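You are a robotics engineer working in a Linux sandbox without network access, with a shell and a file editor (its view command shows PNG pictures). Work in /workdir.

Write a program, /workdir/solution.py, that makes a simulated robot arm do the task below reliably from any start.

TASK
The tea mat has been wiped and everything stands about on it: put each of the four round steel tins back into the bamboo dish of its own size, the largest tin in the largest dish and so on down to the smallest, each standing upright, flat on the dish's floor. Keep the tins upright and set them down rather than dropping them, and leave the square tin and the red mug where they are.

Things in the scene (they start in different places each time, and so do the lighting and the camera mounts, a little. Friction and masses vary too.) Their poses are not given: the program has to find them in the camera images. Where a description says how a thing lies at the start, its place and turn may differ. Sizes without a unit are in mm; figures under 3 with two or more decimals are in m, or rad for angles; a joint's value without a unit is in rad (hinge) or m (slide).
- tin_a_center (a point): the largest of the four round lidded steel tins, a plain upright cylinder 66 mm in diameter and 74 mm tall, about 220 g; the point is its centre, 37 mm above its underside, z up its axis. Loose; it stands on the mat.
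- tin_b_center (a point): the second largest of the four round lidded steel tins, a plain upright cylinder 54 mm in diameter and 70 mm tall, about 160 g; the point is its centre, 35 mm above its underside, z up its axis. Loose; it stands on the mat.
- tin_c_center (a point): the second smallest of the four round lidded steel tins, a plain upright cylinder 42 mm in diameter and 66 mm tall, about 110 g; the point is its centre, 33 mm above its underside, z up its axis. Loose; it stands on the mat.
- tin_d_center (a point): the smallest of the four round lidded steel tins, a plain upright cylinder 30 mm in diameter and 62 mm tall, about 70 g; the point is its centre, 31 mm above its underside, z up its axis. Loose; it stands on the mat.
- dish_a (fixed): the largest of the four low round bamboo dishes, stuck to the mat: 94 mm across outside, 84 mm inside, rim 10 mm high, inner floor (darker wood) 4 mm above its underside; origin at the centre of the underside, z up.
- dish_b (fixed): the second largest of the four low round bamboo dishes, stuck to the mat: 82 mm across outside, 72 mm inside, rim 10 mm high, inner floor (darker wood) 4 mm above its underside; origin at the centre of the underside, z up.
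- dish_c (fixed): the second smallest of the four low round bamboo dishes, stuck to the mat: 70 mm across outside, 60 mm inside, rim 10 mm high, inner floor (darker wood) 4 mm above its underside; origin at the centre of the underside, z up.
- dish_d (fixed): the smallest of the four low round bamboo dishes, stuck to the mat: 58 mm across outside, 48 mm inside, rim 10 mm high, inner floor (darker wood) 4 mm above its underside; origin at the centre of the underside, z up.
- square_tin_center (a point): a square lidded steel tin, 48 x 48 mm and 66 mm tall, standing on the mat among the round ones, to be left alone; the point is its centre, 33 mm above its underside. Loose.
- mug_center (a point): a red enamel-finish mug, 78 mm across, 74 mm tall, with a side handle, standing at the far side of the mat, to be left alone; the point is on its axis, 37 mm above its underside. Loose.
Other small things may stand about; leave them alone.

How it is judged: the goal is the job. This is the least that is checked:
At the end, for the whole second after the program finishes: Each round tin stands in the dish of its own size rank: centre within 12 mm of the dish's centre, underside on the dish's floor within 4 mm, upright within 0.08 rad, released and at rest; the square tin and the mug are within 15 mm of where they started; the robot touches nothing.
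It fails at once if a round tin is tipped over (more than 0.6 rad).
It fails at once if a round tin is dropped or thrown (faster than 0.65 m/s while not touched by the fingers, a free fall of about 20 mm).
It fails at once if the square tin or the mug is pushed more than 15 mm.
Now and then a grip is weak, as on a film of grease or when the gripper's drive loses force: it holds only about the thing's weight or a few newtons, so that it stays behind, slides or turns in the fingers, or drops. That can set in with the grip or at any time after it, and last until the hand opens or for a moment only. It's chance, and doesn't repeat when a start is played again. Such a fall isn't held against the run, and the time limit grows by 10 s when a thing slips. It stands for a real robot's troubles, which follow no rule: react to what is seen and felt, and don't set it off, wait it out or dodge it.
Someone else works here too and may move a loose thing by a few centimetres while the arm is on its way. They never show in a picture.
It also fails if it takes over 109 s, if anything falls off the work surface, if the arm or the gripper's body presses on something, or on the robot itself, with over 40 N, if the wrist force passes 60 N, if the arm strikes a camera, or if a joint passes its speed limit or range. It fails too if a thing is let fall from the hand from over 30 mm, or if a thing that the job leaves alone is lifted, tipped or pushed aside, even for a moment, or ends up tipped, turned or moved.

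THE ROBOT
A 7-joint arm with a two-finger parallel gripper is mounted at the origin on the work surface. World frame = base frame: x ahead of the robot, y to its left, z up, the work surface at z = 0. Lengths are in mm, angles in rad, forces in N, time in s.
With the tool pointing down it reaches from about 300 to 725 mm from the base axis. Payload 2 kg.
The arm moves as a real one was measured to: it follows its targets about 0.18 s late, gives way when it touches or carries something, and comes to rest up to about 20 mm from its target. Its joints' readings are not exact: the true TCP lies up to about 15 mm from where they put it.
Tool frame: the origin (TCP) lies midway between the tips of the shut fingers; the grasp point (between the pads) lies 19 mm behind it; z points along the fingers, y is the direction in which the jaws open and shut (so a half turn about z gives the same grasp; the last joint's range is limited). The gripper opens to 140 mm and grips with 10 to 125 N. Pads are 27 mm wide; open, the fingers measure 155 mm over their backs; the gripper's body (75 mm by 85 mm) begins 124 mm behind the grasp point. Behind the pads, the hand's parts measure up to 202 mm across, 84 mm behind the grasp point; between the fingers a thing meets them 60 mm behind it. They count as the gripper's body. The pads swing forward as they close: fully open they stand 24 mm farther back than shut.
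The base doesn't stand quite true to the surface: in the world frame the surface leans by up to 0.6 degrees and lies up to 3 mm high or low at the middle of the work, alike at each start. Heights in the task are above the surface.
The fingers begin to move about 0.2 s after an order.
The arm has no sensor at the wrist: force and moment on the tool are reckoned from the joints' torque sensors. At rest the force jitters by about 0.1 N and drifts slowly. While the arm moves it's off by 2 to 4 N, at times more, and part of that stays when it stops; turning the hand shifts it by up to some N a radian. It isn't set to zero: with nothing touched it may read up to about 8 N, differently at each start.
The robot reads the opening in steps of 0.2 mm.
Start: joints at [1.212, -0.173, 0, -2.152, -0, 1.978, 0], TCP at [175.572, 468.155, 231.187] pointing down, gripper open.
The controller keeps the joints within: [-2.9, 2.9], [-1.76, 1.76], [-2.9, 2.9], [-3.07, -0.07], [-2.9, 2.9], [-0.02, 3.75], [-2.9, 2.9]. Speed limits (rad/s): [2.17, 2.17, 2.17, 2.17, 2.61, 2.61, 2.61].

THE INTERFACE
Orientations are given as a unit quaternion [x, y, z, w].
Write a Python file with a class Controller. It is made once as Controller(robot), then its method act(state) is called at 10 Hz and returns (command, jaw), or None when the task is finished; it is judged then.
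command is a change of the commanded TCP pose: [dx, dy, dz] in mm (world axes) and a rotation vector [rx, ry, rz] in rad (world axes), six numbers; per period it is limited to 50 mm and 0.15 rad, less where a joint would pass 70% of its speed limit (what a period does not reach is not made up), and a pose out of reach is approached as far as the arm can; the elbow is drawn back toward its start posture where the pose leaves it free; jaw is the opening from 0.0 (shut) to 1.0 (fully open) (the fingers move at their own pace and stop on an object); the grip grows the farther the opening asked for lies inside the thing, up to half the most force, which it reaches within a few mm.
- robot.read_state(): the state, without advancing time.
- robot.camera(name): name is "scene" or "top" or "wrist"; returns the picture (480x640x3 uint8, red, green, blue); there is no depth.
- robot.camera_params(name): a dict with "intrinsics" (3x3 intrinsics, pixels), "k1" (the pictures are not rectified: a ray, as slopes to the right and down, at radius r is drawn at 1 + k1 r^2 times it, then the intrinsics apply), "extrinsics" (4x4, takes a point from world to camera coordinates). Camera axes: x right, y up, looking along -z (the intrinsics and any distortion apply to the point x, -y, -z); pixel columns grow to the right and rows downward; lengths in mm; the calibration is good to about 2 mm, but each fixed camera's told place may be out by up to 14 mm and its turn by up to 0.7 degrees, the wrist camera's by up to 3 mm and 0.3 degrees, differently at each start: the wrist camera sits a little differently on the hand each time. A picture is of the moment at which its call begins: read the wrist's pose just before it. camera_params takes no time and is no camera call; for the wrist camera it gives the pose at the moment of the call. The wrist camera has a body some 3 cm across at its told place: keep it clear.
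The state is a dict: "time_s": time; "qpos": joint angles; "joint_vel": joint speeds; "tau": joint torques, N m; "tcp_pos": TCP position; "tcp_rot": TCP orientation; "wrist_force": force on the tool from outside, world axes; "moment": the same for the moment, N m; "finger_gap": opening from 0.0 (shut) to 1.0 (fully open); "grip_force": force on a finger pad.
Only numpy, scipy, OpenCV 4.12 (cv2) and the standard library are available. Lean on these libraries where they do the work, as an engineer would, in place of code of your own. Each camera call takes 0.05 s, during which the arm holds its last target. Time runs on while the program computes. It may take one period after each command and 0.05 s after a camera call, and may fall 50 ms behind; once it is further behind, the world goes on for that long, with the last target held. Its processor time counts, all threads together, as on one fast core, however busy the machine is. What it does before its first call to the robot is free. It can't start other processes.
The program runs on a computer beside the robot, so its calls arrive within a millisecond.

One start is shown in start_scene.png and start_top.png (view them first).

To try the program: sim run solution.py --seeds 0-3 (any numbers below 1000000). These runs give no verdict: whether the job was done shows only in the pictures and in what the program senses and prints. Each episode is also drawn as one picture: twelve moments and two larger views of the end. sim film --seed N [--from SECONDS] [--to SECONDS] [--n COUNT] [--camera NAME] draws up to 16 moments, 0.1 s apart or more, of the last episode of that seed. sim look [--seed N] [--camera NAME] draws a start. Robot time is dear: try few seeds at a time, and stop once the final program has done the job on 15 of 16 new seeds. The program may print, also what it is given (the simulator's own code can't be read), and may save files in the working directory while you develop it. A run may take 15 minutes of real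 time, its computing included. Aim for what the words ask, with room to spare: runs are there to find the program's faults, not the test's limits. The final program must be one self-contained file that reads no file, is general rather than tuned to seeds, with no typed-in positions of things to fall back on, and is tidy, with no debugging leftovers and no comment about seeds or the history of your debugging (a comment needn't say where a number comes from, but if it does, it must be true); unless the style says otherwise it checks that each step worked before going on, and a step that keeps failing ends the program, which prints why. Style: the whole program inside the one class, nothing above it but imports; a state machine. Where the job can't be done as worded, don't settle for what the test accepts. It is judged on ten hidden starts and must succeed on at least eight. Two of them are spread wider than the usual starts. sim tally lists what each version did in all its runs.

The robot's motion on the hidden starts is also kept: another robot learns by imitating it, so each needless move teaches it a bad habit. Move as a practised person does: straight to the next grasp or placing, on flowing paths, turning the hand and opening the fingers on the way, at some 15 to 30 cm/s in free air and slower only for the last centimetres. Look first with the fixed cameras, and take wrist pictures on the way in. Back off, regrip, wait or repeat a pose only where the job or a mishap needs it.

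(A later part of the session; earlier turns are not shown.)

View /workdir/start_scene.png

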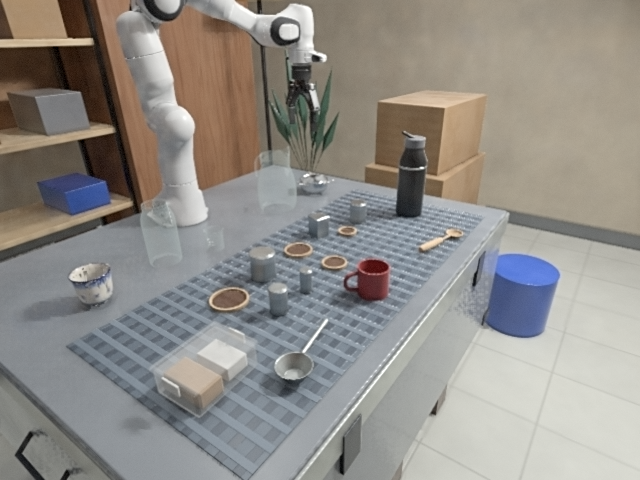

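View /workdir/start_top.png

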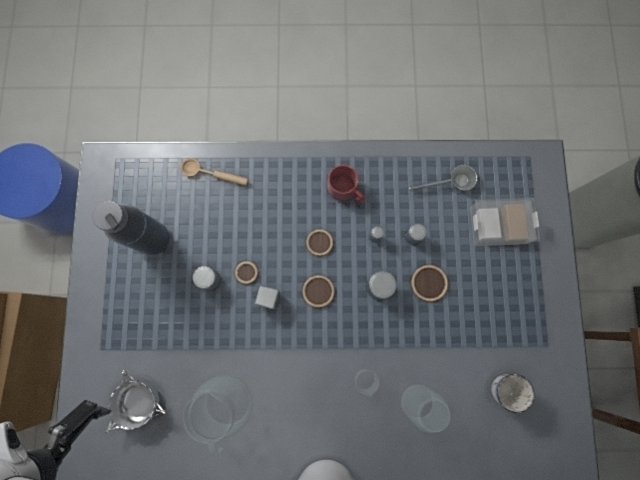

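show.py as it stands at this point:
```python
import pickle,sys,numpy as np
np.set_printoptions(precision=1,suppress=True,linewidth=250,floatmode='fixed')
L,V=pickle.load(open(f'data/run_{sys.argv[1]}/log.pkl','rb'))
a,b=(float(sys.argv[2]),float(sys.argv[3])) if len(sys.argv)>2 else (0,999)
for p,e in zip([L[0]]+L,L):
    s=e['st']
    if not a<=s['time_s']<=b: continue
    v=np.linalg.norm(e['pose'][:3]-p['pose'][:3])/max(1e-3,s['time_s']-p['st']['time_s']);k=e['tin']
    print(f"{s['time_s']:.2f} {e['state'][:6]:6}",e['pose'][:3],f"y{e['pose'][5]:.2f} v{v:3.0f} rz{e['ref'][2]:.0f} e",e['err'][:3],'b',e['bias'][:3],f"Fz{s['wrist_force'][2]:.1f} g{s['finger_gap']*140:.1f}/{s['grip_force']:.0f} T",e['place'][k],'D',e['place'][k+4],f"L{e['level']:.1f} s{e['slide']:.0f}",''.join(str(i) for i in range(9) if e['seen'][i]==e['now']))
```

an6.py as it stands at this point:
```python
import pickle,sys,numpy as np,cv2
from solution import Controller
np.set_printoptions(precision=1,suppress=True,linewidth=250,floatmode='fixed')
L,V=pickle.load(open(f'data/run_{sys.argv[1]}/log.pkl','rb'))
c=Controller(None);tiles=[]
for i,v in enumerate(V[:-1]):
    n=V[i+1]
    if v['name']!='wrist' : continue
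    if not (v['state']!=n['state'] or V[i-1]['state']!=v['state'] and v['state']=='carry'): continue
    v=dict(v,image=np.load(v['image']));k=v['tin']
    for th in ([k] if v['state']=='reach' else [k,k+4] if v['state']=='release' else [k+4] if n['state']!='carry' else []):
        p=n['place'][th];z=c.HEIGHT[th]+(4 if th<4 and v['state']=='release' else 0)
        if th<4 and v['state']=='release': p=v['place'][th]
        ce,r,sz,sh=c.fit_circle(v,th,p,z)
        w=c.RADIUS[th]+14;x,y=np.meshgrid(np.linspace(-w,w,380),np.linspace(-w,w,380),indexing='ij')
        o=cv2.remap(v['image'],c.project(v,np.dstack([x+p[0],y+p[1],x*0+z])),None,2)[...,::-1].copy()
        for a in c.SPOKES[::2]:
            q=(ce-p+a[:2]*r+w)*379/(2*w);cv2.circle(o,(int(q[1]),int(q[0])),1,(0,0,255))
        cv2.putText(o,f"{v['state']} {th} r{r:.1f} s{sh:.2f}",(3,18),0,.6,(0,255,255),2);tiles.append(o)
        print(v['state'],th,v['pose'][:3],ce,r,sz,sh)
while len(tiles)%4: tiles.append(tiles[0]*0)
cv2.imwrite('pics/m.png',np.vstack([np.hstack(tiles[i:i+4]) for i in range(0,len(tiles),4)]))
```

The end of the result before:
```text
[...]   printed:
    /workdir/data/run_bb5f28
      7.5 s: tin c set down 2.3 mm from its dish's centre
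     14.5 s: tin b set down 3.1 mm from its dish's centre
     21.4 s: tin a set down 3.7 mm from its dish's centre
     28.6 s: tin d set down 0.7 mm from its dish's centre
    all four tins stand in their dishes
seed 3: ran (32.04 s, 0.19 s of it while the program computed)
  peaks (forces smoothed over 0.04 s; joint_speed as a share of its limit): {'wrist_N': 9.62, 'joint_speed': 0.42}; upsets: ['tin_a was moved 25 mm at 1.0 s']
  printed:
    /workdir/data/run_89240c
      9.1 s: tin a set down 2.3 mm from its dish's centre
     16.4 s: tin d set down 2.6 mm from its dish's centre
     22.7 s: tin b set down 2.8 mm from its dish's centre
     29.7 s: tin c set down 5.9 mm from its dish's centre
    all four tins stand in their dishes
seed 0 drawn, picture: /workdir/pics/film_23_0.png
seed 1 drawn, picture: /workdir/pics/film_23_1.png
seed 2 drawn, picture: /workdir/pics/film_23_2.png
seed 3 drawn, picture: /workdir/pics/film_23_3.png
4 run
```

```bash
cd /workdir; python3 show.py 62b7af 17.5 22.4;python3 show.py 62b7af 31.5 33.8; python3 an6.py 62b7af; python3 fr.py d17306 62b7af bb5f28 89240c | tail -9; du -sh data; df -h . | tail -1
```

View /workdir/pics/m.png

```text
17.56 reach  [431.7  53.2  93.2] y1.21 v 27 rz52 e [ 1.8 -1.9 -1.3] b [7.7 1.2 0.2] Fz0.7 g95.9/0 T [433.6  51.6] D [644.6  86.6] L4.2 s0 
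17.66 reach  [435.2  53.4  86.4] y1.21 v 76 rz36 e [-1.7 -2.0 -1.2] b [ 6.7  0.8 -0.0] Fz1.3 g95.9/0 T [433.3  51.9] D [644.6  86.6] L4.1 s0 0357
17.81 reach  [436.7  53.4  64.8] y1.21 v144 rz29 e [-3.1 -1.9 -1.4] b [ 5.5  0.2 -0.5] Fz0.8 g95.9/0 T [433.3  51.9] D [644.6  86.6] L4.1 s0 
17.91 reach  [436.2  53.3  50.7] y1.21 v141 rz26 e [-2.6 -1.6  1.3] b [ 5.2 -0.0  0.2] Fz0.3 g95.9/0 T [433.2  53.5] D [644.6  86.6] L4.0 s0 057
18.06 reach  [434.3  52.8  33.4] y1.21 v116 rz26 e [-0.9 -0.9  2.8] b [ 5.3 -0.2  1.3] Fz-1.3 g95.9/0 T [433.2  53.5] D [644.6  86.6] L4.0 s0 
18.16 reach  [433.6  52.6  27.6] y1.21 v 58 rz26 e [-0.3 -0.4  2.9] b [ 5.3 -0.2  1.7] Fz-0.2 g95.9/0 T [433.2  54.1] D [644.6  86.6] L4.0 s0 07
18.31 grip   [433.9  52.6  25.9] y1.21 v 12 rz26 e [-0.7  0.6  0.8] b [ 5.3 -0.2  1.7] Fz0.7 g95.9/0 T [433.2  54.1] D [644.6  86.6] L4.0 s0 
18.41 grip   [434.3  52.6  26.0] y1.21 v  4 rz26 e [-1.0  0.9  0.1] b [ 5.3 -0.2  1.7] Fz0.6 g95.9/0 T [433.2  54.1] D [644.6  86.6] L4.0 s0 
18.51 grip   [434.4  52.7  26.0] y1.21 v  1 rz26 e [-1.2  1.2 -0.0] b [ 5.3 -0.2  1.7] Fz0.3 g73.7/0 T [433.2  54.1] D [644.6  86.6] L4.0 s0 
18.61 grip   [436.4  52.9  28.1] y1.21 v 29 rz26 e [-3.2  1.1 -2.1] b [ 5.3 -0.2  6.7] Fz-2.6 g64.3/65 T [433.2  54.1] D [644.6  86.6] L4.0 s0 
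18.71 carry  [435.2  52.8  27.1] y1.21 v 15 rz41 e [-2.0  1.3 -1.1] b [4.5 0.3 4.7] Fz-3.7 g64.3/65 T [435.2  52.7] D [644.6  86.6] L4.0 s0 7
18.86 carry  [434.5  52.7  26.7] y1.21 v  6 rz57 e [-1.3  1.4 -0.6] b [4.3 0.8 4.1] Fz-3.3 g64.3/65 T [434.4  52.6] D [644.6  86.6] L4.0 s0 
18.96 carry  [435.2  52.8  27.7] y1.21 v 13 rz85 e [-2.0  1.3  1.0] b [3.8 0.9 4.9] Fz-4.9 g64.3/65 T [435.2  52.8] D [644.6  86.6] L4.0 s0 7
19.11 carry  [436.8  53.2  38.2] y1.21 v 71 rz105 e [-3.6  0.9  7.1] b [2.3 1.1 8.1] Fz-6.2 g64.3/65 T [436.8  53.1] D [644.6  86.6] L4.0 s0 
19.21 carry  [436.8  53.4  52.2] y1.21 v140 rz125 e [-3.6  0.7  6.5] b [1.6 1.2 9.0] Fz-6.3 g64.3/65 T [436.8  53.4] D [644.6  86.6] L4.0 s0 7
19.36 carry  [440.4  54.3  85.9] y1.21 v226 rz131 e [-5.2  0.1  3.0] b [-0.3  1.2  9.1] Fz-4.9 g64.3/65 T [440.3  54.2] D [644.6  86.6] L4.0 s0 
19.46 carry  [448.0  55.3 108.1] y1.21 v234 rz134 e [-6.5  0.0 -3.7] b [-1.7  1.2  7.4] Fz-4.1 g64.3/65 T [448.0  55.3] D [644.6  86.6] L4.0 s0 37
19.61 carry  [471.8  58.5 135.0] y1.21 v241 rz134 e [ -2.4   1.2 -10.8] b [-1.6  1.8  3.2] Fz-2.5 g64.3/65 T [471.8  58.4] D [644.6  86.6] L4.0 s0 
19.71 carry  [490.7  61.2 143.7] y1.22 v209 rz131 e [ -1.1   1.6 -13.4] b [-1.5  2.2  0.6] Fz-3.1 g64.3/65 T [490.7  61.1] D [644.6  86.6] L4.0 s0 7
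19.86 carry  [527.8  66.9 144.6] y1.22 v250 rz125 e [  3.6   2.3 -11.0] b [ 0.5  3.0 -2.0] Fz-4.1 g64.3/65 T [527.7  66.9] D [644.6  86.6] L4.0 s0 
19.96 carry  [552.2  70.8 138.8] y1.22 v254 rz106 e [ 2.4  2.0 -5.3] b [ 0.6  3.3 -1.9] Fz-3.2 g64.3/65 T [552.1  70.7] D [644.6  86.6] L4.0 s0 
20.11 carry  [592.7  77.1 127.0] y1.22 v285 rz88 e [2.6 1.9 1.9] b [ 1.4  3.9 -0.3] Fz-3.7 g64.3/65 T [592.7  77.1] D [644.6  86.6] L4.0 s0 
20.21 carry  [614.4  80.5 115.1] y1.22 v249 rz65 e [0.2 1.5 7.6] b [1.0 4.1 1.8] Fz-1.9 g64.3/65 T [614.3  80.4] D [643.0  88.6] L4.0 s0 145
20.36 carry  [634.4  83.8  90.3] y1.22 v214 rz53 e [ 2.7  1.7 11.1] b [2.4 4.7 5.5] Fz-4.2 g64.3/65 T [634.4  83.8] D [643.0  88.6] L4.0 s0 
20.46 carry  [636.3  84.8  73.4] y1.22 v170 rz50 e [ 6.5  2.0 14.3] b [4.5 5.1 8.3] Fz-4.0 g64.3/65 T [636.3  84.7] D [642.3  89.9] L4.0 s0 145
20.61 carry  [634.9  86.4  52.8] y1.22 v138 rz50 e [ 8.4  1.9 11.0] b [ 7.4  5.7 10.9] Fz-3.7 g64.3/65 T [634.9  86.3] D [642.3  89.9] L4.0 s0 
20.71 carry  [634.8  87.2  47.2] y1.22 v 57 rz50 e [8.1 1.7 7.9] b [ 8.7  5.9 11.6] Fz-2.6 g64.3/65 T [634.8  87.2] D [642.4  90.5] L4.0 s0 145
20.86 carry  [638.5  88.7  49.5] y1.22 v 30 rz50 e [4.0 1.0 1.1] b [ 9.1  6.1 10.9] Fz-3.9 g64.3/65 T [638.5  88.7] D [642.4  90.5] L4.0 s0 
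20.96 carry  [641.8  89.5  52.2] y1.22 v 44 rz38 e [ 0.6  0.6 -2.1] b [ 8.5  6.2 10.1] Fz-3.8 g64.3/65 T [641.8  89.5] D [642.0  90.6] L4.0 s0 145
21.11 set_do [644.0  90.2  53.6] y1.22 v 18 rz35 e [-1.6  0.3 -3.5] b [ 7.7  6.2 10.1] Fz-3.9 g64.3/65 T [641.8  89.5] D [642.0  90.6] L4.0 s0 
21.21 set_do [645.1  90.5  52.3] y1.22 v 17 rz32 e [-2.7  0.1 -4.4] b [ 7.1  6.2 10.1] Fz-3.0 g64.3/65 T [641.8  89.5] D [642.0  90.6] L4.0 s0 
21.31 set_do [645.5  90.7  47.4] y1.21 v 49 rz29 e [-3.3 -0.1 -6.3] b [ 6.4  6.1 10.1] Fz-2.5 g64.3/65 T [641.8  89.5] D [642.0  90.6] L4.0 s0 
21.41 set_do [644.8  90.8  41.6] y1.21 v 59 rz26 e [-2.6 -0.1 -4.7] b [ 5.9  6.1 10.1] Fz-2.4 g64.3/65 T [641.8  89.5] D [642.0  90.6] L4.0 s0 
21.51 set_do [643.9  90.7  36.7] y1.21 v 50 rz23 e [-1.8 -0.1 -3.9] b [ 5.7  6.1 10.1] Fz-2.6 g64.3/65 T [641.8  89.5] D [642.0  90.6] L4.0 s0 
21.61 set_do [643.5  90.8  33.9] y1.21 v 28 rz20 e [-1.4 -0.2 -4.1] b [ 5.5  6.0 10.1] Fz-0.8 g64.3/65 T [641.8  89.5] D [642.0  90.6] L4.0 s0 
21.71 set_do [644.3  91.2  33.8] y1.21 v  9 rz34 e [-2.3 -0.6 -7.0] b [4.9 5.8 0.0] Fz1.5 g64.3/65 T [644.3  91.2] D [642.0  90.6] L4.0 s0 
21.81 releas [644.8  91.3  33.7] y1.21 v  5 rz34 e [-2.7 -0.7 -9.9] b [4.9 5.8 0.0] Fz3.9 g64.3/65 T [644.3  91.2] D [642.0  90.6] L4.0 s0 
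21.91 releas [645.0  91.4  33.8] y1.21 v  2 rz34 e [-2.9 -0.7 -9.8] b [4.9 5.8 0.0] Fz2.5 g64.3/65 T [644.3  91.2] D [642.0  90.6] L4.0 s0 
22.01 releas [645.2  91.4  33.1] y1.21 v  7 rz34 e [-3.2 -0.7 -3.1] b [4.9 5.8 0.0] Fz0.0 g86.8/0 T [649.3  92.6] D [641.9  91.5] L4.0 s0 0145
22.16 reach  [645.3  91.4  32.6] y1.21 v  4 rz40 e [-3.2 -0.7  0.9] b [3.2 5.5 0.5] Fz-0.0 g95.9/0 T [649.3  92.6] D [641.9  91.5] L4.0 s0 
22.26 reach  [645.3  91.4  32.6] y1.21 v  0 rz65 e [-3.2 -0.7  1.3] b [2.6 5.3 0.8] Fz0.0 g95.9/0 T [649.3  92.8] D [641.8  91.7] L4.0 s0 0145
31.56 carry  [ 395.5 -235.5   70.8] y1.21 v135 rz49 e [  2.4 -10.1   0.1] b [ 3.9 -2.4  5.5] Fz-0.7 g40.2/62 T [ 395.0 -236.8] D [ 398.3 -245.8] L4.1 s0 6
31.71 carry  [ 395.1 -237.0   55.5] y1.21 v102 rz49 e [ 2.8 -8.6 -1.5] b [ 4.9 -4.6  4.8] Fz-2.2 g40.2/62 T [ 394.6 -238.2] D [ 398.3 -245.8] L4.1 s0 
31.81 carry  [ 395.0 -237.6   50.8] y1.21 v 48 rz49 e [ 3.1 -7.7 -1.3] b [ 5.5 -5.8  4.7] Fz-2.1 g40.2/62 T [ 394.6 -238.9] D [ 398.6 -245.3] L4.1 s0 6
31.96 carry  [ 395.8 -239.4   50.1] y1.21 v 14 rz49 e [ 2.9 -5.3 -1.6] b [ 6.4 -7.2  4.2] Fz-2.0 g40.2/62 T [ 395.3 -240.7] D [ 398.6 -245.3] L4.1 s0 
32.06 carry  [ 396.8 -241.0   51.2] y1.21 v 22 rz49 e [ 2.0 -3.5 -2.7] b [ 6.6 -7.4  3.5] Fz-1.7 g40.2/62 T [ 396.3 -242.2] D [ 398.5 -245.2] L4.1 s0 6
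32.21 carry  [ 398.0 -242.7   52.1] y1.21 v 15 rz42 e [ 1.0 -1.5 -3.6] b [ 6.7 -7.6  2.3] Fz-2.3 g40.2/62 T [ 397.6 -244.0] D [ 398.5 -245.2] L4.1 s0 
32.31 carry  [ 398.3 -243.2   51.9] y1.21 v  7 rz37 e [ 0.8 -0.8 -3.3] b [ 6.8 -7.6  1.8] Fz-1.6 g40.2/62 T [ 397.8 -244.5] D [ 398.5 -245.2] L4.1 s0 6
32.46 set_do [ 398.7 -244.0   48.4] y1.21 v 24 rz34 e [ 0.3  0.0 -2.9] b [ 6.9 -7.5  1.8] Fz-0.3 g40.2/62 T [ 397.8 -244.5] D [ 398.5 -245.2] L4.1 s0 
32.56 set_do [ 398.9 -244.5   44.1] y1.21 v 43 rz31 e [ 0.1  0.5 -1.8] b [ 6.8 -7.3  1.8] Fz-0.9 g40.2/62 T [ 397.8 -244.5] D [ 398.5 -245.2] L4.1 s0 
32.66 set_do [ 398.9 -244.9   39.2] y1.21 v 49 rz28 e [ 0.1  0.9 -1.4] b [ 6.9 -7.1  1.8] Fz-1.0 g40.2/62 T [ 397.8 -244.5] D [ 398.5 -245.2] L4.1 s0 
32.76 set_do [ 398.8 -245.1   34.8] y1.22 v 44 rz25 e [ 0.2  1.1 -0.2] b [ 6.9 -6.8  1.8] Fz0.0 g40.2/62 T [ 397.8 -244.5] D [ 398.5 -245.2] L4.1 s0 
32.86 set_do [ 398.8 -245.3   31.4] y1.22 v 35 rz22 e [ 0.2  1.3 -0.1] b [ 7.0 -6.5  1.8] Fz-0.6 g40.2/62 T [ 397.8 -244.5] D [ 398.5 -245.2] L4.1 s0 
32.96 set_do [ 399.0 -245.5   28.6] y1.22 v 28 rz19 e [ 0.0  1.6 -0.3] b [ 7.0 -6.1  1.8] Fz-0.2 g40.2/62 T [ 397.8 -244.5] D [ 398.5 -245.2] L4.1 s0 
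33.06 set_do [ 399.3 -245.8   26.0] y1.22 v 26 rz16 e [-0.3  1.8 -0.7] b [ 6.8 -5.7  1.8] Fz0.0 g40.2/62 T [ 397.8 -244.5] D [ 398.5 -245.2] L4.1 s0 
33.16 set_do [ 400.0 -246.5   24.8] y1.22 v 15 rz13 e [-1.0  2.5 -2.5] b [ 6.5 -5.0  1.8] Fz3.5 g40.2/62 T [ 397.8 -244.5] D [ 398.5 -245.2] L4.1 s0 
33.26 set_do [ 400.4 -246.7   24.8] y1.22 v  4 rz25 e [-1.4  2.8 -5.5] b [ 6.1 -4.4  0.0] Fz4.8 g40.2/62 T [ 399.9 -248.0] D [ 398.5 -245.2] L4.1 s0 
33.36 releas [ 400.7 -246.9   24.8] y1.22 v  4 rz25 e [-1.7  2.9 -8.5] b [ 6.1 -4.4  0.0] Fz5.6 g40.2/62 T [ 399.9 -248.0] D [ 398.5 -245.2] L4.1 s0 
33.46 releas [ 400.8 -246.9   24.8] y1.22 v  0 rz25 e [-1.8  2.9 -8.6] b [ 6.1 -4.4  0.0] Fz3.9 g40.2/62 T [ 399.9 -248.0] D [ 398.5 -245.2] L4.1 s0 
33.56 releas [ 400.8 -246.6   24.7] y1.22 v  3 rz25 e [-1.8  2.7 -3.2] b [ 6.1 -4.4  0.0] Fz0.1 g62.6/0 T [ 403.3 -250.6] D [ 398.7 -244.5] L4.1 s0 26
33.71 reach  [ 401.1 -246.3   24.7] y1.22 v  3 rz31 e [-2.1  2.3 -0.2] b [ 5.1 -3.2 -0.1] Fz-0.6 g72.0/0 T [ 403.3 -250.6] D [ 398.7 -244.5] L4.1 s0 
reach 3 [433.4 321.4  32.4] [432.4 323.3] 14.825141568201023 [432.4 323.3] 0.8888888888888888
carry 7 [487.0 -94.2  46.5] [488.7 -95.5] 29.69910569692257 [488.2 -96.2] 0.5694444444444444
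release 3 [490.6 -95.4  25.2] [493.8 -96.8] 14.586835893289626 [493.9 -97.0] 0.5972222222222222
release 7 [490.6 -95.4  25.2] [488.8 -94.6] 29.966966435886444 [488.6 -95.2] 0.5416666666666666
reach 1 [ 542.9 -216.0   47.2] [ 543.9 -214.2] 26.961611985851185 [ 543.9 -214.1] 0.7777777777777778
carry 5 [520.3 150.6  49.3] [520.8 152.4] 41.71715728988065 [520.2 151.8] 0.5
release 1 [521.8 151.5  28.5] [525.8 151.3] 27.49579989581404 [525.9 151.7] 0.6111111111111112
release 5 [521.8 151.5  28.5] [520.8 153.6] 42.00341096196873 [519.9 153.0] 0.5
reach 0 [433.6  52.6  27.6] [433.9  54.7] 34.31687955589516 [433.7  55.4] 0.7083333333333334
carry 4 [641.8  89.5  52.2] [643.1  92.1] 48.3303471853981 [642.1  90.7] 0.5138888888888888
release 0 [645.2  91.4  33.1] [649.6  94.0] 33.28995734017304 [649.4  94.1] 0.4861111111111111
release 4 [645.2  91.4  33.1] [643.0  93.1] 48.46772508825628 [642.2  91.6] 0.5
reach 0 [641.1  91.3  49.3] [651.0  94.4] 34.17119489046036 [650.8  94.9] 0.625
carry 4 [636.2  90.4  55.0] [643.4  92.1] 48.405681467196494 [642.7  90.4] 0.4722222222222222
release 0 [640.4  89.9  39.3] [643.0  88.6] 34.28011174072399 [643.3  89.7] 0.5694444444444444
release 4 [640.4  89.9  39.3] [643.1  92.7] 48.38414835965894 [642.0  91.5] 0.5277777777777778
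reach 2 [ 691.2 -107.0   43.2] [ 690.4 -102.8] 21.450692167329997 [ 690.4 -102.8] 0.7777777777777778
carry 6 [ 398.3 -243.2   51.9] [ 399.3 -244.4] 35.61396529397485 [ 398.8 -244.9] 0.6111111111111112
release 2 [ 400.8 -246.6   24.7] [ 404.5 -249.5] 20.925145829816525 [ 404.4 -249.5] 0.6666666666666666
release 6 [ 400.8 -246.6   24.7] [ 399.5 -243.6] 35.61031028677163 [ 399.2 -244.0] 0.5
reach 2 [ 396.7 -250.1   31.2] [ 405.2 -247.9] 21.099752435846774 [ 405.2 -247.9] 0.7916666666666666
carry 6 [ 392.0 -242.1   54.6] [ 399.1 -244.9] 35.55251618390593 [ 398.8 -245.5] 0.5555555555555556
fric [ 3.5688  3.8574  3.1793  2.8464  2.8349 11.11  ]
[-0.0049  0.0018 -0.0046  0.0051  0.0102  0.0152  0.0123  3.2585]
fric+const [ 3.5157  3.695   2.9235  2.5569  2.7447 10.8795]
[-0.0078  0.0019 -0.0034  0.0043  0.0123  0.0141  0.0183  1.7813 -0.0122 -0.0062  0.0125 -0.0028 -0.0042  0.0032  0.0323]
f+visc [ 3.1336  2.9881  3.0653  2.3954  2.7708 10.8267]
[-0.0008  0.0003  0.003   0.0036  0.0159  0.0123  0.0262 -0.0463  0.0127 -0.037   0.0104 -0.0402  0.0165 -0.0359  1.7778 -0.0119 -0.006   0.0117 -0.0026 -0.0043  0.0034  0.0326]
all [ 3.066   2.5932  2.4855  2.4063  2.4929 10.785 ]
[-0.0007 -0.0006  0.0033  0.0024  0.0154  0.011   0.0257 -0.0429  0.0157 -0.0482  0.0124 -0.0367  0.0178 -0.0353  0.0063  0.0049 -0.0005  0.003   0.0054  0.0003 -0.0046  1.8744 -0.0128 -0.0055
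  0.0127 -0.0022 -0.0045  0.0034  0.0327]
530M	data
/dev/vda        252G  2.8G   79G   4% /
```

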